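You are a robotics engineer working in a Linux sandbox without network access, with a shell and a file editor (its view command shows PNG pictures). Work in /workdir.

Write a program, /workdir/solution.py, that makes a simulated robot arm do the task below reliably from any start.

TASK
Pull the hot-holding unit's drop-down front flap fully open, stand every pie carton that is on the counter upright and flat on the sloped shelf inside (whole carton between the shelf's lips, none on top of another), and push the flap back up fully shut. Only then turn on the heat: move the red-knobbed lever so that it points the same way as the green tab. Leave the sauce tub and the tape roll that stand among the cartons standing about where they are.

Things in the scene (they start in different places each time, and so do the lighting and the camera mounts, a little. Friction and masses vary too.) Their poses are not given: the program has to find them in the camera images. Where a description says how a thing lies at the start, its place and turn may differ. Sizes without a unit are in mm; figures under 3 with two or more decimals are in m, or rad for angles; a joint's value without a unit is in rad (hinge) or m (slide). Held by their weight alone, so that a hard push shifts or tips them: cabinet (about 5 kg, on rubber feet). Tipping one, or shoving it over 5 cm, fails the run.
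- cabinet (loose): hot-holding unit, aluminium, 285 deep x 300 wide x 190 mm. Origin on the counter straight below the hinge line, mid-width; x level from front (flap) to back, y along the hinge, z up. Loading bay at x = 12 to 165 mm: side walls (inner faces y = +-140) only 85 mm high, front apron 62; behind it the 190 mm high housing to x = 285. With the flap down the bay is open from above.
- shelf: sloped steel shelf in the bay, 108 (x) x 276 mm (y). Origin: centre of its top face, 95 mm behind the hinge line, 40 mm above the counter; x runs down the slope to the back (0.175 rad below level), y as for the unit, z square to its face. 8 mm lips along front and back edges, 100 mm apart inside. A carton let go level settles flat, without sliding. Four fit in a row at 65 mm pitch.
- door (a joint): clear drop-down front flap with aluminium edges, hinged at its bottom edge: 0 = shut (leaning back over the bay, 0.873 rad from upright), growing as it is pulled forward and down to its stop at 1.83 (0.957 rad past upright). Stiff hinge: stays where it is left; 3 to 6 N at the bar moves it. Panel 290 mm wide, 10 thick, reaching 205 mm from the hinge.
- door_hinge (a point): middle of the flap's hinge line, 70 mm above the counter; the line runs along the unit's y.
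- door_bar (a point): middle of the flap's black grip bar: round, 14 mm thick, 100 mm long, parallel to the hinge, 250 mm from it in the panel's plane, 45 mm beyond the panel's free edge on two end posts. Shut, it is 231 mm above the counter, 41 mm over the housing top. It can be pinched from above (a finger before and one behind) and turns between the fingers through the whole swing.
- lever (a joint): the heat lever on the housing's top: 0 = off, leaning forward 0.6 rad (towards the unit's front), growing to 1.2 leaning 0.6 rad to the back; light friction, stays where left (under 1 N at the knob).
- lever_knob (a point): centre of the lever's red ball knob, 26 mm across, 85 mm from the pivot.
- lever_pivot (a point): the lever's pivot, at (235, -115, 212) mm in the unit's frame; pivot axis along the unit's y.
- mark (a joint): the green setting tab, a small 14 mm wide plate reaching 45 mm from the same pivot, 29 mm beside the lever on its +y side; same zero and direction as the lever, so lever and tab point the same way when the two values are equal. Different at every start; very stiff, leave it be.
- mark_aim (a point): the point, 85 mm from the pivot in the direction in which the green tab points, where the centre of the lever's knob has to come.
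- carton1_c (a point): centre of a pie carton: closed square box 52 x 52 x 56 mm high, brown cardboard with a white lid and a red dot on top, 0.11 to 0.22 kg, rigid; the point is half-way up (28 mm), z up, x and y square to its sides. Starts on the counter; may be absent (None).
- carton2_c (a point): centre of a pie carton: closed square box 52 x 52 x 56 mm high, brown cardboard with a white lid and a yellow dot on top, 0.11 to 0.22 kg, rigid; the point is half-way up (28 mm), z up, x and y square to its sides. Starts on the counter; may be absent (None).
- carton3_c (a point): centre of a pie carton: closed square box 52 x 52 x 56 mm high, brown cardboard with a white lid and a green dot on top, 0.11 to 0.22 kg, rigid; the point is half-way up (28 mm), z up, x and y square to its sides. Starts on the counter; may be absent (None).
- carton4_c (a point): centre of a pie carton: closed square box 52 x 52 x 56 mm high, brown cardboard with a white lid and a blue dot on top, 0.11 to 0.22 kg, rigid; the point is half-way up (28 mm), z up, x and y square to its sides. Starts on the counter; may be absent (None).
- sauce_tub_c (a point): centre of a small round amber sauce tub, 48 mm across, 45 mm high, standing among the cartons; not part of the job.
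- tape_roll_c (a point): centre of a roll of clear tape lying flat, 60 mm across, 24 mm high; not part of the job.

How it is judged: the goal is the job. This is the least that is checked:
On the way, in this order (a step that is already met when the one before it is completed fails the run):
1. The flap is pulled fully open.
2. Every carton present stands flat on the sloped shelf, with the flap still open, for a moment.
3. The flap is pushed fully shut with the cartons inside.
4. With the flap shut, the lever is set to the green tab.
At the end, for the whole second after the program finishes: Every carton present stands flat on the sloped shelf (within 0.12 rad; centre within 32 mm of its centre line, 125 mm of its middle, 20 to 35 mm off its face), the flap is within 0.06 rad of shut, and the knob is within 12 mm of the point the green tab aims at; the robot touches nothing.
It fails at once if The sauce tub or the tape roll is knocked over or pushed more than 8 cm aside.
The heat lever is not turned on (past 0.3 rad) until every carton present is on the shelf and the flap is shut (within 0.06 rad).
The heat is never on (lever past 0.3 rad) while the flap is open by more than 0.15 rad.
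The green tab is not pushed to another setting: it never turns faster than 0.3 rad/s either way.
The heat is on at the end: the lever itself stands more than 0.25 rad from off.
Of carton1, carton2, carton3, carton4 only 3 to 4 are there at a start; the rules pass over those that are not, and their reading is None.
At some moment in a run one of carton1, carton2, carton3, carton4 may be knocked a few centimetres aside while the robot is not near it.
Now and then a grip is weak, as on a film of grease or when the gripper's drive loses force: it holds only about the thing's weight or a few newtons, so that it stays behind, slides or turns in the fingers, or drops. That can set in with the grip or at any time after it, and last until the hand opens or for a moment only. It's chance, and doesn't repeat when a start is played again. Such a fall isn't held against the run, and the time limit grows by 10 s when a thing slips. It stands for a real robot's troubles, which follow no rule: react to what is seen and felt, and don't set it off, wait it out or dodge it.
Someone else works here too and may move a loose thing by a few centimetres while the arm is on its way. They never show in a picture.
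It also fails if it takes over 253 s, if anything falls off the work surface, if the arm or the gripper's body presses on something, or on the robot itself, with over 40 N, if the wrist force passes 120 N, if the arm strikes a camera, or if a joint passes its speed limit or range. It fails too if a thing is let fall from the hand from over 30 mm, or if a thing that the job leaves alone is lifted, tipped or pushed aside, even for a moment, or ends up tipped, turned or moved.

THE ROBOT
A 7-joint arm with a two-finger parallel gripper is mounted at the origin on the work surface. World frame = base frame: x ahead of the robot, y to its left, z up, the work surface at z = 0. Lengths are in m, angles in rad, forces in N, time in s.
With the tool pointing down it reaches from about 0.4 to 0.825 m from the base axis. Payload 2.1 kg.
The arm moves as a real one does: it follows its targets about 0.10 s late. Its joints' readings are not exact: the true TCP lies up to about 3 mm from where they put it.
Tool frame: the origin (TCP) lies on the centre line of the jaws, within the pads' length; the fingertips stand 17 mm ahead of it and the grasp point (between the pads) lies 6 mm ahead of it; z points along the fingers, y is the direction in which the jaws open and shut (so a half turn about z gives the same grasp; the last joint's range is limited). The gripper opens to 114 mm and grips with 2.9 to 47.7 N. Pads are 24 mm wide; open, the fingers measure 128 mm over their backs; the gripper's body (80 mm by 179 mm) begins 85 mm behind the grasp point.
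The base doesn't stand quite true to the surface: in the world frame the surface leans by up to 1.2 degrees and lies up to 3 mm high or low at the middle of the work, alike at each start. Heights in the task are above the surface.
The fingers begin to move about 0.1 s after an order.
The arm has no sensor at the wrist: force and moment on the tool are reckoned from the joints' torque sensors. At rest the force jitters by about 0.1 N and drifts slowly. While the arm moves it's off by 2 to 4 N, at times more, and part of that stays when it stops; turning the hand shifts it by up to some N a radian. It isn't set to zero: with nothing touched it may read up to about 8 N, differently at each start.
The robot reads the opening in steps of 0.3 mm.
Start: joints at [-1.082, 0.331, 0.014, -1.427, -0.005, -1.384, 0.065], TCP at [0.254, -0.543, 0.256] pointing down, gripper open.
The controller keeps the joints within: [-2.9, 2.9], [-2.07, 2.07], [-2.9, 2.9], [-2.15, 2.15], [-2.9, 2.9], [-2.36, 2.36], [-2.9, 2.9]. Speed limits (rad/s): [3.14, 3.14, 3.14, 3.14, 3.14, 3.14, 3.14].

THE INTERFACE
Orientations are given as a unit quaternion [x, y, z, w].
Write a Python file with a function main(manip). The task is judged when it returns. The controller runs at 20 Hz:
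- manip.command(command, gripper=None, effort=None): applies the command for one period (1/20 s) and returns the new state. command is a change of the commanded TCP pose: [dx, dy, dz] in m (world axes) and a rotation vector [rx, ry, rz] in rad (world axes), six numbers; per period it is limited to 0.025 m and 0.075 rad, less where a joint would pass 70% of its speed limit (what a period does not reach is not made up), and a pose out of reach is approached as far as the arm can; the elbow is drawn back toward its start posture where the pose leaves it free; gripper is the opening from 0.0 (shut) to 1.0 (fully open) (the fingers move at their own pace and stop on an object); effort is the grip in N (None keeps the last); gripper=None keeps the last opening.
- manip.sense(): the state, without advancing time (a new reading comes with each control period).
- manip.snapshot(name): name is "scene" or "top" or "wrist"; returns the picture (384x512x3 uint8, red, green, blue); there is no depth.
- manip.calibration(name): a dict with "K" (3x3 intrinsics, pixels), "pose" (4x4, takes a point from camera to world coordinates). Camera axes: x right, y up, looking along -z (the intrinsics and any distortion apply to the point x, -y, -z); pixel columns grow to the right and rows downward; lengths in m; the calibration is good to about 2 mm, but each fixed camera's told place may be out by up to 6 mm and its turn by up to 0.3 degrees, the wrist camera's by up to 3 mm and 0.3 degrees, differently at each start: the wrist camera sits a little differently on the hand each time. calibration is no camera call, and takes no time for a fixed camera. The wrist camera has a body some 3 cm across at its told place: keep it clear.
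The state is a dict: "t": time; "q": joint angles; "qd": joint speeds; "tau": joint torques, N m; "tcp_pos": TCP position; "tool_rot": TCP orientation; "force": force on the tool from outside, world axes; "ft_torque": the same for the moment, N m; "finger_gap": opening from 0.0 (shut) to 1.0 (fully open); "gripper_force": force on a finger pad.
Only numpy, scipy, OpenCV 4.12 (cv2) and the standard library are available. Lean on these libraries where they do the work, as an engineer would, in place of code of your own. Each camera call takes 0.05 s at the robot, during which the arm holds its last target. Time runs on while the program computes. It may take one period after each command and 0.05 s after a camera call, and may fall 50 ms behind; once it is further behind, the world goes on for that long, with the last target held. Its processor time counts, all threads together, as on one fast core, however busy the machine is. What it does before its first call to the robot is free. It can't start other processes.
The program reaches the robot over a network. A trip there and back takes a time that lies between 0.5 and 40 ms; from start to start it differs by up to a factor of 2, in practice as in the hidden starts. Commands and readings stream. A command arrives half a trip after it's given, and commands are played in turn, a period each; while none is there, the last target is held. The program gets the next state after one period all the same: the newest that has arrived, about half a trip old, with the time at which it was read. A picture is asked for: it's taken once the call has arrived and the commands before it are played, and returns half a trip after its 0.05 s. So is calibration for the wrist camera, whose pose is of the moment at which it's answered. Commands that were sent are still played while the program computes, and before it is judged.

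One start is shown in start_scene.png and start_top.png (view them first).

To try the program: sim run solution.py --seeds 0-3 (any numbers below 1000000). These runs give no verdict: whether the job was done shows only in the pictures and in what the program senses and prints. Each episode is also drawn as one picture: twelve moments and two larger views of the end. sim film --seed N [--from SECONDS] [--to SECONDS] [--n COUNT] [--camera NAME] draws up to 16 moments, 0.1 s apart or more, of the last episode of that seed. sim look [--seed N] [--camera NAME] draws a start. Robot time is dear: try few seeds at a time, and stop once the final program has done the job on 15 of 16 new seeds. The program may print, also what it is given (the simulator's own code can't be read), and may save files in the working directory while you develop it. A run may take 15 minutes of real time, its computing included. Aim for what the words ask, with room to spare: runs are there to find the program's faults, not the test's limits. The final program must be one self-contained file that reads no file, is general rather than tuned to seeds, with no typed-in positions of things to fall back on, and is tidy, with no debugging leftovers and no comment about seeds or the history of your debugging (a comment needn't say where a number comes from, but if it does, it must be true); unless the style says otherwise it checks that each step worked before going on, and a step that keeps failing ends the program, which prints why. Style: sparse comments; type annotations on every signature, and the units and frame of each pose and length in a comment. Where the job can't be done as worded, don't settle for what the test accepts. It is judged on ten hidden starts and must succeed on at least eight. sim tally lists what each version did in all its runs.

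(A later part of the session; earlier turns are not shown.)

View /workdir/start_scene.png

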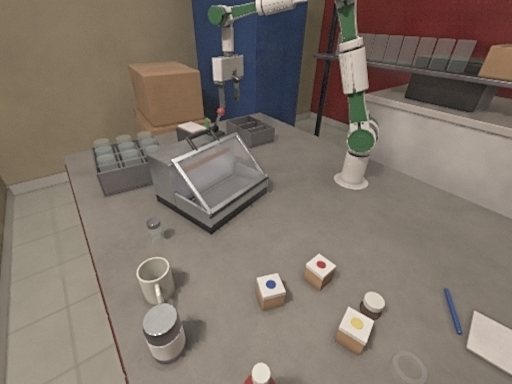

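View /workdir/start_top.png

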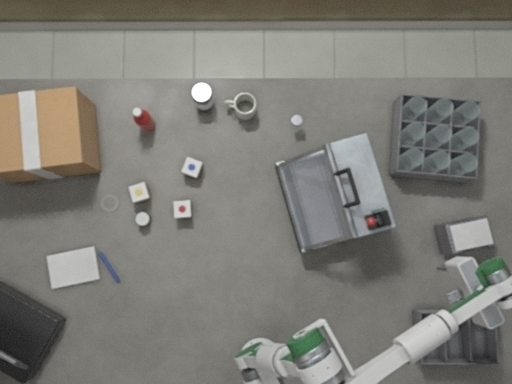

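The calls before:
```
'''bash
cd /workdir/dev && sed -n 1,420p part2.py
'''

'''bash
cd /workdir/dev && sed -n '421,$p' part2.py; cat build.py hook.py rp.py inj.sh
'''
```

```text


def hand_rotation(yaw: float, lean: float, roll: float) -> Rotation:
    """Tool to world. Yaw is the heading of the camera's side, lean tips the hand that way, roll slants the jaws."""
    return Rotation.from_euler("ZXY", [yaw, roll, lean]) * Rotation.from_rotvec(np.pi * X)


def hand_pose(target: Array) -> Array:
    """Tool to world at a target: (x, y, z) of the TCP in m, world frame, then yaw, lean and roll."""
    return make_pose(target[:3], hand_rotation(*target[3:]))


def raised(target: Array, height: float) -> Array:
    return target + np.r_[height * Z, np.zeros(3)]


def wrapped(angle: float, place: Array) -> float:
    """The yaw within half a turn of the arm's heading at `place` (m, world)."""
    heading = np.arctan2(place[1], place[0])
    return (angle - heading + np.pi) % (2 * np.pi) - np.pi + heading


def within_reach(target: Array) -> bool:
    """Whether the arm gets to a target, and to travel height above it, with elbow and wrist clear of their limits."""
    for tool in (hand_pose(target), hand_pose(raised(target, TRAVEL + 0.04 - target[2]))):
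        wrist = tool[:3, 3] - HAND_LENGTH * tool[:3, 2] - SHOULDER
        span = np.linalg.norm(wrist)
        if not 0.46 < span < 0.89:
            return False
        dip = np.arccos((span ** 2 + FOREARM ** 2 - UPPER_ARM ** 2) / (2 * span * FOREARM))
        forearm = Rotation.from_rotvec(dip * normalised(np.cross(Z, wrist))).apply(wrist / span)
        bend = np.arccos(forearm @ tool[:3, 2])
        twist = np.arccos(-tool[:3, 1] @ normalised(np.cross(forearm, tool[:3, 2])))
        if not 0.5 < bend < 2.28 or max(twist, abs(target[3] - np.arctan2(target[1], target[0]))) > 2.65:
            return False
    return True


def upright_lean(held: Array) -> float:
    """The lean of the hand at which a carton (pose in the tool frame) stands upright."""
    return float(np.arctan2(-held[0, 2], -held[2, 2]))


def resting_lean(held: Array) -> float:
    """The feasible lean that has a face of the carton (pose in the tool frame) down and its lid most nearly up."""
    side = held[:, np.argmin(np.abs(held[1, :3]))] if abs(held[1, 2]) > 0.7 else held[:, 2]
    leans = np.arctan2(-side[0], -side[2]) + np.pi / 2 * np.array([0, 1, -1, 2, -2])
    return float(leans[np.argmax(np.abs(leans) < MOST_LEAN)])


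def fits_bay(held: Array) -> bool:
    """Whether a carton so held (pose in the tool frame) can be stood on the shelf without a new grip."""
    return abs(held[1, 2]) < 0.3 and BAY_LEANS[0] - 0.1 < upright_lean(held) < BAY_LEANS[1] + 0.1


def jaw_width(held: Array) -> float:
    """Width (m) across the jaws of a carton (pose in the tool frame) once they have squared it."""
    return 2 * HALF[np.argmax(np.abs(held[1, :3]))]


def finger_points(gap: float) -> Array:
    """Points (m, tool frame) on the fingers at an opening (m)."""
    finger = grid((-PAD_HALF_WIDTH, PAD_HALF_WIDTH), (gap / 2, gap / 2 + FINGER_THICKNESS), (-0.04, FINGERTIP), step=0.008)
    return np.r_[finger, finger * [1, -1, 1]]


def body_points() -> Array:
    """Points (m, tool frame) on the gripper's body, the camera and the wrist."""
    return np.concatenate([box_skin(box, 0.02) for box in (BODY_BOX, CAMERA_BOX, WRIST_BOX)])


def clearance(points: Array, tops: Array, most: float) -> float:
    """Least distance (m, up to `most`) from points to the upright columns that end at `tops`; both in the world."""
    low, high = points.min(axis=0) - most, points.max(axis=0) + most
    tops = tops[(tops > low).all(axis=1) & (tops[:, :2] < high[:2]).all(axis=1)]
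    if not len(tops):
        return most
    above = np.maximum(points[:, 2:] - tops[:, 2], 0.0)
    return min(most, float(np.sqrt((cdist(points[:, :2], tops[:, :2], "sqeuclidean") + above ** 2).min())))


@dataclass
class Grasp:
    target: Array  # as in hand_pose
    gap: float  # opening on the way down, m
    merit: float


def grasp_target(carton: Array, jaws: Array, lean: float) -> Array:
    """Target that grips a carton (pose in the world) with the jaws along one of its axes (world direction)."""
    roll = -np.arcsin(jaws[2])
    angles = [wrapped(np.arctan2(jaws[0], -jaws[1]), carton[:3, 3]), lean, roll if abs(roll) > 0.1 else 0.0]
    return np.r_[carton[:3, 3] - (CARTON_GRIP + 0.005 * abs(lean)) * hand_rotation(*angles).apply(Z), angles]


def plan_grasp(carton: Array, tops: Array, liked_yaw: float) -> Grasp:
    """The grasp of a carton (pose in the world) with room among `tops` (m, world) that soonest gets it upright."""
    grasps, body = [], body_points()
    tops = tops[np.linalg.norm(tops[:, :2] - carton[:2, 3], axis=1) < 0.25]
    leans = (0.0, 0.25, 0.45) if carton[2, 2] > 0.995 else np.linspace(-0.8, 0.8, 9)
    for jaws, lean in product(np.r_[carton[:3, :3].T, -carton[:3, :3].T], leans):
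        target = grasp_target(carton, jaws, lean)
        if abs(jaws[2]) > 0.6:
            continue
        tool = hand_pose(target)
        held = np.linalg.inv(tool) @ carton
        margins = [(min(spare / 2, clearance(transform(tool, finger_points(jaw_width(held) + spare)), tops, 0.013)), spare)
                   for spare in (0.008, 0.013, 0.019, 0.026)]
        margin, spare = max(margins, key=lambda entry: entry[0])
        room = min(margin / 0.010, clearance(transform(tool, body), tops, 0.03) / 0.028, 1.0)
        lid_up = hand_rotation(0.0, resting_lean(held), 0.0).apply(held[:3, 2])[2]
        regrips = 0.0 if fits_bay(held) else 2.0 - lid_up
        merit = room - regrips - 0.7 * abs(lean) * (regrips == 0) - 0.04 * abs(target[3] - liked_yaw)
        merit -= 10 * (room < 0.15) + 20 * (not within_reach(target))
        DEBUG('opt', None, target[3:], margin, room, regrips, merit)
        grasps.append(Grasp(target, jaw_width(held) + spare, merit))
    return max(grasps, key=lambda grasp: grasp.merit)


def seated(unit: Unit, carton: Array) -> bool:
    """Whether a carton (pose in the world) stands flat on the shelf, wholly between its lips."""
    pose = np.linalg.inv(unit.shelf) @ carton
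    half_depth = HALF[0] * (abs(pose[0, 0]) + abs(pose[0, 1]))
    return (pose[2, 2] > np.cos(0.1) and abs(pose[0, 3]) + half_depth < LIP_HALF_GAP + 0.002
            and abs(pose[1, 3]) < 0.12 and abs(pose[2, 3] - HALF[2]) < 0.012)


def free_stretches(cartons: Iterable[Array]) -> Array:
    """From and to in y (m, unit frame) of the room before, between and after cartons (poses in the unit frame)."""
    spans = sorted((ys.min(), ys.max()) for ys in (carton_corners(pose)[:, 1] for pose in cartons))
    return np.r_[-WALL_Y, np.ravel(spans), WALL_Y].reshape(-1, 2)


def next_slot(stretches: Array, to_come: int) -> tuple[float, float]:
    """The y (m, unit frame) for the next carton, and the least gap (m), when all to come share the room evenly."""
    lengths, counts = stretches[:, 1] - stretches[:, 0], np.zeros(len(stretches))

    def gaps(extra: int) -> Array:
        return (lengths - (counts + extra) * 2 * HALF[1]) / (counts + extra + 1)

    for _ in range(to_come):
        counts[np.argmax(gaps(1))] += 1
    first = np.flatnonzero(counts)[0]
    return stretches[first, 0] + gaps(0)[first] + HALF[1], gaps(0)[counts > 0].min()


def same_place(before: Array, after: Array, distance: float) -> bool:
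    """Whether two poses of a carton agree to within `distance` m and a slight turn."""
    slant = np.abs(before[:3, :3].T @ after[:3, :3]).max(axis=0).min()
    return np.linalg.norm(after[:3, 3] - before[:3, 3]) < distance and slant > np.cos(0.15)


class Robot:
    """The arm, driven by targets as in hand_pose."""

    def __init__(self, manip: Any) -> None:
        self.manip = manip
        camera = manip.calibration("wrist")
        self.state = manip.sense()
        self.intrinsics = camera["K"]
        self.mount = np.linalg.inv(self.tool) @ camera["pose"]  # camera to tool
        self.target = np.r_[self.tool[:3, 3], np.arctan2(self.tool[1, 0], self.tool[0, 0]), 0.0, 0.0]
        self.effort = CARTON_EFFORT

    @property
    def tool(self) -> Array:
        """Tool to world, as read."""
        return make_pose(self.state["tcp_pos"], Rotation.from_quat(self.state["tool_rot"]))

    @property
    def gap(self) -> float:
        """Opening in m."""
        return self.state["finger_gap"] * FULL_GAP

    @property
    def force(self) -> Array:
        """Force on the tool in world axes, with an unknown offset."""
        return np.array(self.state["force"])

    def step(self, target: Array) -> None:
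        turn = hand_rotation(*target[3:]) * hand_rotation(*self.target[3:]).inv()
        self.state = self.manip.command(np.r_[target[:3] - self.target[:3], turn.as_rotvec()], None, self.effort)
        self.target = np.array(target)

    def settle(self) -> None:
        calm = 0
        for _ in range(30):
            before = self.state["tcp_pos"]
            self.step(self.target)
            calm = calm + 1 if np.linalg.norm(self.state["tcp_pos"] - before) < 2e-4 else 0
            if calm == 3:
                return

    def trim(self) -> None:
        """At rest in free space, make up what the arm has fallen short of its target."""
        for _ in range(3):
            shift = self.target[:3] - self.state["tcp_pos"]
            turn = (hand_rotation(*self.target[3:]) * Rotation.from_quat(self.state["tool_rot"]).inv()).as_rotvec()
            if np.linalg.norm(shift) < 0.002 and np.linalg.norm(turn) < 0.008:
                return
            DEBUG('trim', None, shift*1e3, turn)
            steps = int(max(np.linalg.norm(shift) / 0.004, np.linalg.norm(turn) / 0.02)) + 1
            for _ in range(steps):
                self.state = self.manip.command(np.r_[shift, turn] / steps)
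            self.step(self.target)
            self.settle()
        if np.linalg.norm(self.target[:3] - self.state["tcp_pos"]) > 0.01:
            raise Failure(f"the arm does not get to {np.round(self.target, 3)}")

    def move(self, *targets: Array, speed: float = 0.3, stop: Optional[Callable[[], bool]] = None) -> bool:
        """Pass through the targets at up to `speed` m/s and come to rest; False if `stop` ended it early."""
        path = [self.target]
        for target in targets:
            change = target - path[-1]
            seconds = max(np.linalg.norm(change[:3]) / speed, np.linalg.norm(change[3:]) / TURN_SPEED)
            path += list(np.linspace(path[-1], target, int(seconds / PERIOD) + 2)[1:])
        window = np.hanning(13 if speed > 0.1 else 6)[1:-1]
        padded = np.pad(np.array(path), ((len(window) - 1,) * 2, (0, 0)), mode="edge")
        for point in np.array([np.convolve(column, window / window.sum(), "valid") for column in padded.T]).T[1:]:
            self.step(point)
            if stop is not None and stop():
                return False
        self.settle()
        return stop is None or not stop()

    def at_height(self, z: float) -> Array:
        """The present target with the TCP at `z` (m, world)."""
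        return raised(self.target, z - self.target[2])

    def travel(self, target: Array, clear: float, stop: Optional[Callable[[], bool]] = None) -> bool:
        """Go up to a TCP height of at least `clear` (m, world), across, and straight down to a target."""
        above = raised(target, max(clear - target[2], 0.0))
        route = [self.at_height(max(above[2], self.target[2])), above, target]
        leaning = max(abs(target[4]), abs(self.target[4])) > 0.5  # joint speeds may run out: check before going down
        for leg in (route[:2], route[2:]) if leaning else (route,):
            if not self.move(*leg, stop=stop):
                return False
            self.trim()
        return True

    def lower(self, z: float, speed: float, limit: float) -> bool:
        """Go straight down to `z` (m, world); False, with the push taken off again, if over `limit` N resisted."""
        rest = self.force[2]
        if self.move(self.at_height(z), speed=speed, stop=lambda: self.force[2] - rest > limit):
            return True
        self.step(self.at_height(self.state["tcp_pos"][2]))
        self.settle()
        return False

    def set_gap(self, gap: float, effort: Optional[float] = None, wait: bool = True) -> None:
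        """Order an opening (m) and wait until the fingers stand still."""
        self.effort = effort or self.effort
        self.state = self.manip.command(np.zeros(6), gap / FULL_GAP, self.effort)
        gaps = []
        while wait and len(gaps) < 50 and (len(gaps) < 7 or np.ptp(gaps[-3:]) > 4e-4):
            self.step(self.target)
            gaps.append(self.gap)

    def look(self, mask_fingers: bool = True) -> View:
        picture = self.manip.snapshot("wrist")
        self.state = self.manip.sense()
        view = View(picture, self.intrinsics, self.tool @ self.mount)
        view.hidden[CARRIAGE_ROW:] = 1
        finger = box_corners((-0.014, self.gap / 2, FINGERTIP + 0.002), (0.014, self.gap / 2 + 0.012, -0.08))
        return view.without(transform(self.tool, finger * [1, side, 1]) for side in (-1, 1) if mask_fingers)

    def look_from_top(self) -> View:
        camera = self.manip.calibration("top")
        return View(self.manip.snapshot("top"), camera["K"], camera["pose"])


class Mishap(Exception):
    """One try at a step went wrong; the hand holds nothing and is free to go up."""


class Job:
    def __init__(self, manip: Any) -> None:
        self.robot = Robot(manip)
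        self.top = self.robot.look_from_top()
        self.unit = find_unit(self.top)
        self.tilt_doubt = 0.012  # rad, of the unit's pose
        self.cartons = spot_cartons(self.top, self.unit)  # poses as last seen, world
        self.shelved: set[str] = set()
        self.lost: set[str] = set()
        self.vacated: list[Array] = []  # places (m, world) on the counter from which a standing carton was taken
        self.tall = tall_clutter(self.top, self.unit, self.cartons.values())

    def run(self) -> None:
        if not self.cartons:
            raise Failure("no carton is to be seen on the counter")
        self.swing_flap(FLAP_OPEN)
        self.load_cartons()
        self.swing_flap(0.0)
        self.set_lever()

    def target(self, point: Any, turn: float, lean: float = 0.0) -> Array:
        """Target with the TCP at `point` (m, unit frame) and the hand turned by `turn` from the unit's x."""
        place = self.unit.to_world(point)
        return np.r_[place, wrapped(self.unit.yaw + turn, place), lean, 0.0]

    def height(self, above_counter: float) -> float:
        """World z (m) of a height (m) above the counter at the unit."""
        return self.unit.pose[2, 3] + above_counter

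    def refit_unit(self, view: View, overview: bool) -> bool:
        """Update the unit; only an overview shows its tilt and its joints. False if it cannot be made out."""
        unit = track_unit(view, self.unit, overview, self.tilt_doubt if overview else 1e-4)
        if unit is None:
            return False
        carried = unit.pose @ np.linalg.inv(self.unit.pose)
        for name in self.in_unit():
            self.cartons[name] = carried @ self.cartons[name]
        self.unit, self.tilt_doubt = unit, 0.004
        return True

    def survey(self, viewpoint: Callable[[], Array], clear: float, overview: bool) -> View:
        """Measure the unit with an open hand, and again if it is unclear or was not where it was expected."""
        self.robot.set_gap(FULL_GAP, wait=False)
        for tries in range(TRIES):
            planned = viewpoint()
            self.robot.travel(raised(planned, 0.02 * tries), self.height(clear))
            view = self.robot.look()
            if self.refit_unit(view.without(self.outlines(self.in_unit() if self.unit.flap > 1 else [])), overview):
                if np.linalg.norm((viewpoint() - planned)[:3]) < 0.035:
                    return view
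        raise Failure("the unit is not to be made out in the wrist picture")

    def pinch(self, point: Array, width: float, effort: float) -> Array:
        """Grip the bar or the knob (`width` in m) with the TCP at `point` (m, unit frame); returns the force before."""
        robot = self.robot
        robot.set_gap(PINCH_GAP, wait=False)
        robot.travel(self.target(point + 0.04 * Z, JAWS_FORE_AND_AFT), robot.target[2])
        if not robot.lower(self.unit.to_world(point)[2], 0.05, 8.0):
            raise Mishap("a finger met something on the way down")
        rest = robot.force
        robot.set_gap(0.0, effort)
        if abs(robot.gap - width) > 0.005:
            raise Mishap(f"the jaws closed to {robot.gap * 1000:.0f} mm instead of {width * 1000:.0f}")
        return rest

    def swing_flap(self, goal: float) -> None:
        def viewpoint() -> Array:
            return self.target((min(0.17, 0.12 + 0.8 * bar_at(self.unit.flap)[0]), -0.02, HIGH), JAWS_FORE_AND_AFT)

        for tries in range(TRIES + 1):
            self.survey(viewpoint, HIGH, overview=True)
            print(f"flap at {self.unit.flap:.3f} rad")
            if abs(np.clip(self.unit.flap, 0.0, FLAP_OPEN) - goal) < 0.025:
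                return
            if tries < TRIES:
                try:
                    self.drag_bar(goal, self.pinch(bar_at(self.unit.flap), 2 * BAR_RADIUS, 25.0))
                except Mishap as mishap:
                    print(mishap)
                self.robot.set_gap(PINCH_GAP)
        raise Failure(f"the flap stays at {self.unit.flap:.2f} rad instead of {goal:.2f}")

    def drag_bar(self, goal: float, rest_force: Array) -> None:
        """Carry the pinched bar round the hinge until the flap meets its stop, giving way to forces across the arc."""
        robot, unit = self.robot, self.unit
        angle, direction = unit.flap, 1.0 if goal > 0 else -1.0
        rate, give, drags = 0.0, np.zeros(2), []  # rad/s; m, outwards and along the hinge; N against the swing
        while direction * (angle - goal) < 0.12:
            x, _, z = unit.from_world(robot.state["tcp_pos"]) - HINGE
            unit.flap = FLAP_LEAN - np.arctan2(x, z)
            remaining = direction * (goal - unit.flap)
            force = unit.pose[:3, :3].T @ (robot.force - rest_force)
            outward = swung(FLAP_LEAN - unit.flap)
            across = np.array([force @ outward, force[1]])
            drags.append(direction * force @ np.cross(Y, outward))
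            DEBUG('drag', None, angle, unit.flap, drags[-1], across, give*1e3, robot.gap*1e3, robot.state['gripper_force'])
            if abs(robot.gap - 2 * BAR_RADIUS) > 0.007:
                raise Mishap("the bar slipped from the fingers")
            if np.mean(drags[-3:]) > (STOP_FORCE if remaining < 0.02 else 1.6 * STOP_FORCE):
                break
            give = np.clip(give + 3e-5 * (across - np.clip(across, -2.5, 2.5)), -0.015, 0.015)
            rate = min(rate + 0.04, np.clip(2.0 * (remaining - 0.04), 0.08, 0.45))
            angle += direction * rate * PERIOD
            point = bar_at(angle) + give[0] * swung(FLAP_LEAN - angle) + give[1] * Y
            robot.step(np.r_[unit.to_world(point), robot.target[3:]])
        robot.move(np.r_[(robot.target[:3] + 2 * robot.state["tcp_pos"]) / 3, robot.target[3:]], speed=0.05)

    def set_lever(self) -> None:
        for tries in range(TRIES + 1):
            view = self.survey(lambda: self.target(LEVER_VIEWPOINT, JAWS_FORE_AND_AFT, 0.45), LEVER_VIEWPOINT[2], True)
            if self.unit.flap > 0.045:
                raise Failure(f"the flap has come open by {self.unit.flap:.2f} rad")
            start, goal = self.unit.lever, tab_setting(view, self.unit)
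            if goal is None:
                print("the green tab is not to be made out")
                continue
            print(f"lever at {start:.3f} rad, tab at {goal:.3f} rad")
            if abs(start - goal) < 0.045:
                return
            if tries < TRIES:
                try:
                    self.pinch(knob_at(start) + KNOB_GRIP * Z, 2 * KNOB_RADIUS, 8.0)
                    arc = [knob_at(value) + KNOB_GRIP * Z for value in np.linspace(start, goal, 8)]
                    self.robot.move(*(self.target(point, JAWS_FORE_AND_AFT) for point in arc), speed=0.04)
                except Mishap as mishap:
                    print(mishap)
                self.robot.set_gap(PINCH_GAP)
        raise Failure("the lever could not be set to the tab")

    def load_cartons(self) -> None:
        tries = dict.fromkeys(DOTS, 0)
        while choice := self.choose_carton(tries):
            name, yaw = choice
            tries[name] += 1
            if tries[name] > 2 * TRIES:
                raise Failure(f"the {name} carton could not be stood on the shelf")
            bay_touched = False
            try:
                held = self.pick(name, yaw)
                bay_touched = fits_bay(held)
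                if not (bay_touched and self.shelve(name, held)):
                    self.stand_on_counter(name, held)
            except Mishap as mishap:
                print(mishap)
            if bay_touched or name in self.lost or name in self.in_unit():
```

```text
                self.inspect_bay()
                self.make_room()

    def in_unit(self) -> list[str]:
        return [name for name, pose in self.cartons.items() if name not in self.lost and over_unit(self.unit, pose[:3, 3])]

    def others(self, name: str) -> list[str]:
        return [other for other in self.cartons if other != name and other not in self.lost]

    def outlines(self, names: Iterable[str]) -> list[Array]:
        return [carton_corners(self.cartons[name], 0.003) for name in names]

    def obstacles(self, view: View, name: str, place: Array) -> Array:
        """Points (m, world) on top of everything round `place` (m, world) but the named carton."""
        skins = [carton_skin(self.cartons[other]) for other in self.others(name)]
        low = low_clutter(view.without(self.outlines([name])), self.unit, place)
        return np.concatenate([unit_tops(self.unit), self.tall, low, *skins])

    def plan(self, view: View, name: str) -> Grasp:
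        pose = self.cartons[name]
        return plan_grasp(pose, self.obstacles(view, name, pose[:3, 3]), self.target(SHELF_CENTRE, JAWS_SIDEWAYS)[3])

    def choose_carton(self, tries: dict[str, int]) -> Optional[tuple[str, float]]:
        """The carton to take next and the yaw to approach it at: strays first, then the one with the most room."""
        self.top = self.robot.look_from_top()
        spotted = spot_cartons(self.top, self.unit)
        self.cartons.update({name: pose for name, pose in spotted.items() if name not in self.shelved})
        self.lost -= spotted.keys()
        waiting = [name for name in self.cartons if name not in self.shelved]
        strays = [name for name in waiting if name in self.lost or name in self.in_unit() or self.cartons[name][2, 2] < 0.9]
        if strays:
            return min(strays, key=tries.get), self.target(SHELF_CENTRE, JAWS_SIDEWAYS)[3]
        grasps = {name: self.plan(self.top, name) for name in waiting}
        name = max(grasps, key=lambda name: grasps[name].merit - 0.1 * tries[name], default=None)
        return None if name is None else (name, grasps[name].target[3])

    def update_cartons(self, view: View, names: Iterable[str], sought: Sequence[str] = ()) -> set[str]:
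        """Update those of the cartons that stand in a wrist picture, and the sought ones however they lie."""
        found = set()
        for name in [*(name for name in names if name not in sought), *sought]:
            pose = find_standing(view, name, self.unit)
            if pose is None and name in sought:
                alone = view.without(self.outlines(self.others(name)))
                if name not in self.lost:
                    pose = fit_carton(alone, name, [self.cartons[name]], 0.006, 1)
                if pose is None:
                    pose = find_fallen(alone, name, self.unit)
            if pose is not None:
                self.cartons[name] = pose
                self.lost.discard(name)
                found.add(name)
        return found

    def inspect_bay(self) -> None:
        """Find out which cartons stand properly on the shelf and leave room for the rest."""
        view = self.survey(lambda: self.target(BAY_VIEWPOINT, JAWS_SIDEWAYS), TRAVEL, overview=False)
        unseen = (self.lost | set(self.in_unit())) - self.update_cartons(view, self.cartons)
        self.lost = unseen - self.update_cartons(view, [], sorted(unseen))
        self.shelved = {name for name in self.in_unit() if seated(self.unit, self.cartons[name])}
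        for name in self.in_unit(): p=np.linalg.inv(self.unit.shelf)@self.cartons[name]; DEBUG('shelf', None, name, p[:3,3]*1e3, p[:3,2], p[1,0])
        print(f"on the shelf: {', '.join(sorted(self.shelved)) or 'nothing'}")

    def stretches(self, names: Iterable[str]) -> Array:
        return free_stretches(np.linalg.inv(self.unit.pose) @ self.cartons[name] for name in names)

    def make_room(self) -> None:
        """Push the shelved cartons together with shut fingers if they leave too little room for the rest."""
        robot = self.robot
        for _ in range(TRIES):
            to_come, stretches = len(self.cartons) - len(self.shelved), self.stretches(self.shelved)
            if not to_come or self.shelved != set(self.in_unit()) or next_slot(stretches, to_come)[1] > LEAST_GAP + 0.001:
                return
            row = sorted((self.unit.from_world(self.cartons[name][:3, 3]) for name in self.shelved), key=lambda p: p[1])
            widest = int(np.argmax(stretches[:, 1] - stretches[:, 0]))
            pushes = []
            for side, count, nearest in ((-1, widest, widest - 1), (1, len(row) - widest, widest)):
                end = side * (WALL_Y - 0.008 - count * 2 * HALF[1] - FINGER_THICKNESS)
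                if count:
                    pushes.append((side * (end - row[nearest][1]), row[nearest], end))
            _, (x, _, z), end = max(pushes, key=lambda push: push[0])
            start = self.target((x, stretches[widest].mean(), z + 0.01), JAWS_SIDEWAYS, 0.25)
            print("pushing the cartons on the shelf together")
            robot.set_gap(0.0, CARTON_EFFORT, wait=False)
            robot.travel(raised(start, HOVER), self.height(TRAVEL))
            if robot.lower(start[2], 0.05, 8.0):
                rest = robot.force
                robot.move(self.target((x, end, z + 0.01), JAWS_SIDEWAYS, 0.25), speed=0.04,
                           stop=lambda: np.linalg.norm(robot.force - rest) > STOP_FORCE)
                robot.move((robot.target + start) / 2, speed=0.08)
            robot.move(raised(robot.target, HOVER))
            self.inspect_bay()
        raise Failure("there is no room on the shelf for the remaining cartons")

    def sight(self, name: str, yaw: float) -> View:
        """Measure a carton and its neighbours from above, looking further round if it is not where it was."""
        robot = self.robot
        robot.set_gap(FULL_GAP, wait=False)
        places = [(self.cartons[name][:3, 3], TRAVEL), (self.cartons[name][:3, 3], HIGH)]
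        places += [(self.unit.to_world(x * X), HIGH) for x in (-0.1, -0.35)]
        for place, height in places:
            robot.travel(np.r_[place[:2], self.height(height), wrapped(yaw, place), 0.0, 0.0], self.height(TRAVEL))
            view = robot.look()
            if name in self.update_cartons(view, DOTS.keys() - self.shelved, [name]):
                if height == TRAVEL and np.linalg.norm(self.cartons[name][:2, 3] - place[:2]) < 0.06:
                    return view
                raise Mishap(f"the {name} carton has turned up in another place")
        self.lost.add(name)
        raise Mishap(f"the {name} carton is not to be seen")

    def confirm(self, name: str) -> Array:
        """Measure a carton just below the fingers; it must be where the grasp was planned. Returns its pose (world)."""
        planned, view = self.cartons[name], self.robot.look()
        if not self.update_cartons(view, [], [name]) or not same_place(planned, self.cartons[name], 0.012):
            raise Mishap(f"the {name} carton is not where the grasp was planned")
        return self.cartons[name]

    def pick(self, name: str, yaw: float) -> Array:
        """Grip a carton and lift it a little; returns its pose in the tool frame."""
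        robot = self.robot
        grasp = self.plan(self.sight(name, yaw), name)
        DEBUG('grasp', None, name, grasp)
        robot.set_gap(grasp.gap, wait=False)
        rise = carton_corners(self.cartons[name])[:, 2].max() + 0.038 - grasp.target[2]
        robot.travel(raised(grasp.target, rise), self.height(TRAVEL + 0.04 * abs(grasp.target[4])))

        pose = self.confirm(name)
        axes = np.r_[pose[:3, :3].T, -pose[:3, :3].T]
        grip = grasp_target(pose, axes[np.argmax(axes @ robot.tool[:3, 1])], grasp.target[4])
        robot.move(raised(grip, rise), speed=0.05)
        if not robot.lower(grip[2], 0.05, 8.0):
            raise Mishap("a finger met something on the way down")
        held = np.linalg.inv(robot.tool) @ self.confirm(name)
        held[1, 3] = 0.0

        robot.set_gap(0.0, CARTON_EFFORT)
        if self.holds(held) and not self.grip_is_weak():
            robot.move(raised(grip, 0.018), speed=0.08)
            seen = self.measure_held(name, held)
            if seen is not None and same_place(held, seen, 0.011) and self.holds(held) and not self.grip_is_weak():
                if pose[2, 2] > 0.99 and not over_unit(self.unit, pose[:3, 3]):
                    self.vacated.append(pose[:3, 3])
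                    robot.mount[1, 3] -= seen[1, 3]  # the jaws centre the carton, so the offset is the camera's
                seen[1, 3] = 0.0
                return seen
            robot.lower(grip[2], 0.03, 5.0)
        robot.set_gap(grasp.gap)
        raise Mishap(f"the {name} carton did not come up firmly in the hand")

    def holds(self, held: Array) -> bool:
        return abs(self.robot.gap - jaw_width(held)) < 0.006

    def grip_is_weak(self) -> bool:
        return self.robot.state["gripper_force"] < 0.7 * CARTON_EFFORT

    def measure_held(self, name: str, held: Array) -> Optional[Array]:
        """Pose (tool frame) of the carton in the hand, last known as `held`; it may have slid or turned."""
        view, tool = self.robot.look(mask_fingers=False), self.robot.tool
        pose = fit_carton(view, name, [tool @ held], 0.003, 1)
        if pose is None:
            trials = [shifted(tool @ turned(pitch, Y) @ held, -slide * Z)
                      for pitch in np.linspace(-0.6, 0.6, 9) for slide in np.arange(0.0, 0.03, 0.005)]
            pose = fit_carton(view, name, trials, 0.003, 3)
        DEBUG('held', None, pose is not None and ((np.linalg.inv(tool) @ pose)[:3,3]*1e3, (np.linalg.inv(tool) @ pose)[:3,2]), self.robot.gap, self.robot.state['gripper_force'])
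        return None if pose is None else np.linalg.inv(tool) @ pose

    def check_held(self, name: str, held: Array) -> None:
        if not self.holds(held):
            self.cartons[name] = self.robot.tool @ held
            self.lost.add(name)
            self.robot.settle()
            raise Mishap(f"the {name} carton fell from the hand")

    def carry(self, name: str, held: Array, target: Array, clear: float) -> None:
        """Travel with a carton (pose in the tool frame), gripping harder if the pads report a loss of force."""
        def dropped() -> bool:
            if self.grip_is_weak():
                self.robot.effort = MOST_EFFORT
            return not self.holds(held)

        self.robot.travel(target, clear, dropped)
        self.check_held(name, held)

    def put_down(self, name: str, held: Array, seat: Array, doubt: float) -> bool:
        """Lower the carton (pose in the tool frame) to touch within `doubt` m of the target `seat` and let go.

        Returns False, with the carton still in hand, if the way is blocked higher up.
        """
        robot, above = self.robot, self.robot.target
        free = robot.lower(seat[2] + doubt, 0.06, 8.0)
        self.check_held(name, held)
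        if free:
            touched = not robot.lower(seat[2] - doubt, 0.014, 4.0)
            DEBUG('seat', None, touched, (robot.state['tcp_pos']-seat[:3])*1e3)
            self.cartons[name] = robot.tool @ held
            robot.set_gap(jaw_width(held) + 0.005)
        else:
            print(f"the {name} carton's way down is blocked")
        robot.move(raised(above, -0.025 * free), speed=0.09)
        return free

    def shelf_seat(self, name: str, held: Array) -> tuple[Array, float]:
        """Target at which the carton (pose in the tool frame) is level and touches the shelf, and the gap (m) beside it."""
        inside = [other for other in self.in_unit() if other != name]
        y, gap = next_slot(self.stretches(inside), len(self.cartons) - len(inside))
        DEBUG('slot', None, y, gap)
        z = SHELF_CENTRE[2] + (SHELF_CENTRE[0] - SEAT_X + HALF[0]) * np.tan(SHELF_SLOPE) + HALF[2]
        seat = self.target((SEAT_X, y, z), JAWS_SIDEWAYS, np.clip(upright_lean(held), *BAY_LEANS))
        seat[:3] -= hand_rotation(*seat[3:]).apply(held[:3, 3])
        return seat, gap

    def shelve(self, name: str, held: Array) -> bool:
        """Stand the carton in the hand (pose in the tool frame, kept up to date) on the shelf; False if it finds no room."""
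        robot = self.robot
        self.carry(name, held, raised(self.shelf_seat(name, held)[0], HOVER), self.height(TRAVEL))
        for _ in range(TRIES + 1):
            seen = self.measure_held(name, held)
            if seen is not None:
                held[:] = seen
            self.check_held(name, held)
            view = robot.look().without([carton_corners(robot.tool @ held, 0.003)])
            neighbours = [other for other in self.in_unit() if other != name]
            if self.refit_unit(view.without(self.outlines(neighbours)), overview=False):
                self.update_cartons(view, neighbours)
                seat, gap = self.shelf_seat(name, held)
                if gap < LEAST_GAP:
                    return False
                hover = raised(seat, HOVER)
                if np.linalg.norm(hover[:3] - robot.target[:3]) > 0.01:
                    self.carry(name, held, hover, robot.target[2])
                    continue
                robot.move(hover, speed=0.05)
                if self.put_down(name, held, seat, 0.007):
                    return True
            self.carry(name, held, self.target(BAY_VIEWPOINT, JAWS_SIDEWAYS, robot.target[4]), self.height(TRAVEL))
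        return False

    def stand_on_counter(self, name: str, held: Array) -> None:
        """Set the carton (pose in the tool frame) down where one stood before, its lid as nearly up as can be."""
        hand = np.r_[body_points(), finger_points(jaw_width(held) + 0.005), carton_skin(held)[::5]]
        options = []
        for place in self.vacated:
            tops = self.obstacles(self.top, name, place)
            for yaw in np.arange(-np.pi, np.pi, np.pi / 6):
                seat = np.r_[place, wrapped(yaw, place), resting_lean(held), 0.0]
                seat[:3] -= hand_rotation(*seat[3:]).apply(held[:3, 3])
                if within_reach(seat):
                    room = clearance(transform(hand_pose(seat), hand), tops, 0.03)
                    options.append((room - 0.002 * abs(seat[3] - self.robot.target[3]), seat))
        if not options:
            raise Failure(f"no free place is known for the {name} carton")
        seat = max(options, key=lambda option: option[0])[1]
        DEBUG('down', None, seat, max(o[0] for o in options))
        self.carry(name, held, raised(seat, HOVER), self.height(TRAVEL + 0.04))
        if not self.put_down(name, held, seat, 0.018):
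            raise Failure(f"the {name} carton cannot be set down")


def main(manip: Any) -> None:
    try:
        Job(manip).run()
    except Failure as failure:
        print(f"stopped: {failure}")
    else:
        print("done")
import re,sys
src=open('/workdir/dev/part1.py').read()+open('/workdir/dev/part2.py').read()
clean=''.join(l for l in src.splitlines(True) if 'DEBUG(' not in l)
open('/workdir/solution.py','w').write(clean)
open('/workdir/dev/dbg.py','w').write(src.replace('def main(','def real_main(')+open('/workdir/dev/hook.py').read())

import sys, pickle, builtins, time, traceback, hashlib
np.set_printoptions(precision=3,suppress=True,linewidth=170)
LOG=[];TXT=[];NOW=[0.0]
class Rec:
    def __init__(s,m): s.m=m; s.pics=[]; s.states=[]
    def command(s,c,*a):
        a=inject(s,a)
        r=s.m.command(c,*a); s.states.append(r); NOW[0]=r['t']; return r
    def sense(s): return s.m.sense()
    def calibration(s,n): return s.m.calibration(n)
    def snapshot(s,n):
        im=s.m.snapshot(n); s.pics.append((n,im,s.m.sense())); return im
def DEBUG(k,v,*a):
    if k in ('opt','joint'): return
    LOG.append((k,NOW[0],len(REC.pics)-1,None if v is None else (v.pose,v.focal,v.centre),tuple(vars(x).copy() if isinstance(x,(Unit,Grasp)) else x for x in a)))
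    if k=='unit': u=a[0]; a=(np.r_[u.pose[:3,3]*1e3,u.pose[:2,2],u.yaw,u.flap,u.lever],a[1])
    if k=='carton': a=(a[0],a[1][:3,3]*1e3,a[1][:3,2],*a[2:])
    TXT.append(f"{NOW[0]:6.1f} #{len(REC.pics)-1} {k} "+' '.join(f'{x:.3f}' if isinstance(x,float) else str(x) for x in a))
def print(*a):
    builtins.print(f"{NOW[0]:6.1f}",*a); TXT.append(f"{NOW[0]:6.1f} >>> "+' '.join(map(str,a)))
DROPS={}
SKEW=DROPS.pop('skew',{})
_ns=next_slot
def next_slot(st,n):
    y,g=_ns(st,n); k=len(st)-1
    if k in SKEW and len(JOB[0].shelved)==k and sys._getframe(1).f_code.co_name=='shelf_seat': return y+SKEW[k],g
    return y,g
JOB=[];INJ={'n':0,'hold':False,'left':0}
_init=Job.__init__
def _i(self,m): JOB.append(self); _init(self,m)
Job.__init__=_i
def inject(s,a):
    if not s.states: return a
    st=s.states[-1]; hold=st['gripper_force']>5 and .047<st['finger_gap']*.114<.06
    if INJ['left']:
        INJ['left']-=1
        if INJ['left']==0: return (0.0,30.0)
        return a
    if hold and not INJ['hold']: INJ['n']+=1
    INJ['hold']=hold
    if hold and INJ['n'] in DROPS:
        p=JOB[0].unit.from_world(st['tcp_pos']); x,z=DROPS[INJ['n']]
        if p[0]>x and p[2]>z:
            del DROPS[INJ['n']]; print('INJECT drop at',p); INJ['left']=4
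            return (0.056/.114,30.0)
    return a
def main(m):
    global REC
    REC=Rec(m)
    try: real_main(REC)
    except Exception: print(traceback.format_exc())
    tag=hashlib.md5(REC.pics[0][1].tobytes()).hexdigest()[:6]
    builtins.print('tag',tag)
    open(f'dev/logs/{tag}.txt','w').write('\n'.join(TXT))
    pickle.dump((REC.pics,REC.states,LOG,m.calibration('top')),open(f'dev/logs/{tag}.pkl','wb'))
import builtins,pickle,time,sys
from u import *
builtins.DEBUG=lambda *a:None
import importlib.util,types
M=types.ModuleType('M');sys.modules['M']=M;exec(open('part1.py').read()+open('part2.py').read(),M.__dict__);globals().update({k:v for k,v in M.__dict__.items() if not k.startswith('__')})
class Run:
    def __init__(s,tag):
        s.pics,s.states,s.log,s.top=pickle.load(open(f'logs/{tag}.pkl','rb'))
        s.cam={e[2]:e[3] for e in s.log if e[3] is not None}
        s.units={e[2]:Unit(**e[4][0]) for e in s.log if e[0]=='unit'}
    def unit(s,i): return s.units[max(k for k in s.units if k<=max(i,1))]
    def tool(s,i): st=s.pics[i][2];return make_pose(st['tcp_pos'],Rotation.from_quat(st['tool_rot']))
    def view(s,i,pre=lambda x:x):
        n,im,st=s.pics[i]
        if n=='top': return View(pre(im),s.top['K'],s.top['pose'])
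        j=max(k for k in s.cam if k<=i and s.pics[k][0]=='wrist');pose,f,c=s.cam[j];pose=s.tool(i)@np.linalg.inv(s.tool(j))@pose
        v=View(pre(im),np.array([[f,0,c[0]],[0,f,c[1]],[0,0,1]]),pose);g=st['finger_gap']*.057
        for sg in(-1,1): v.hidden|=v.outline(transform(s.tool(i),box_corners((-.014,sg*g,.019),(.014,sg*(g+.012),-.08))))
        v.hidden[335:]=1
        return v
# usage: inj.sh seed:drops ...
i=0; rm -f dev/o_*.txt
for a in "$@"; do i=$((i+1)); s=${a%%=*}; sed "s/^DROPS={}/DROPS=${a#*=}/" dev/dbg.py > dev/inj_$i.py; sim run dev/inj_$i.py --seeds $s > dev/o_$i.txt & done; wait; cat dev/o_*.txt | grep -v -e 'flap at' -e '^1 run' -e 'lever at'
```

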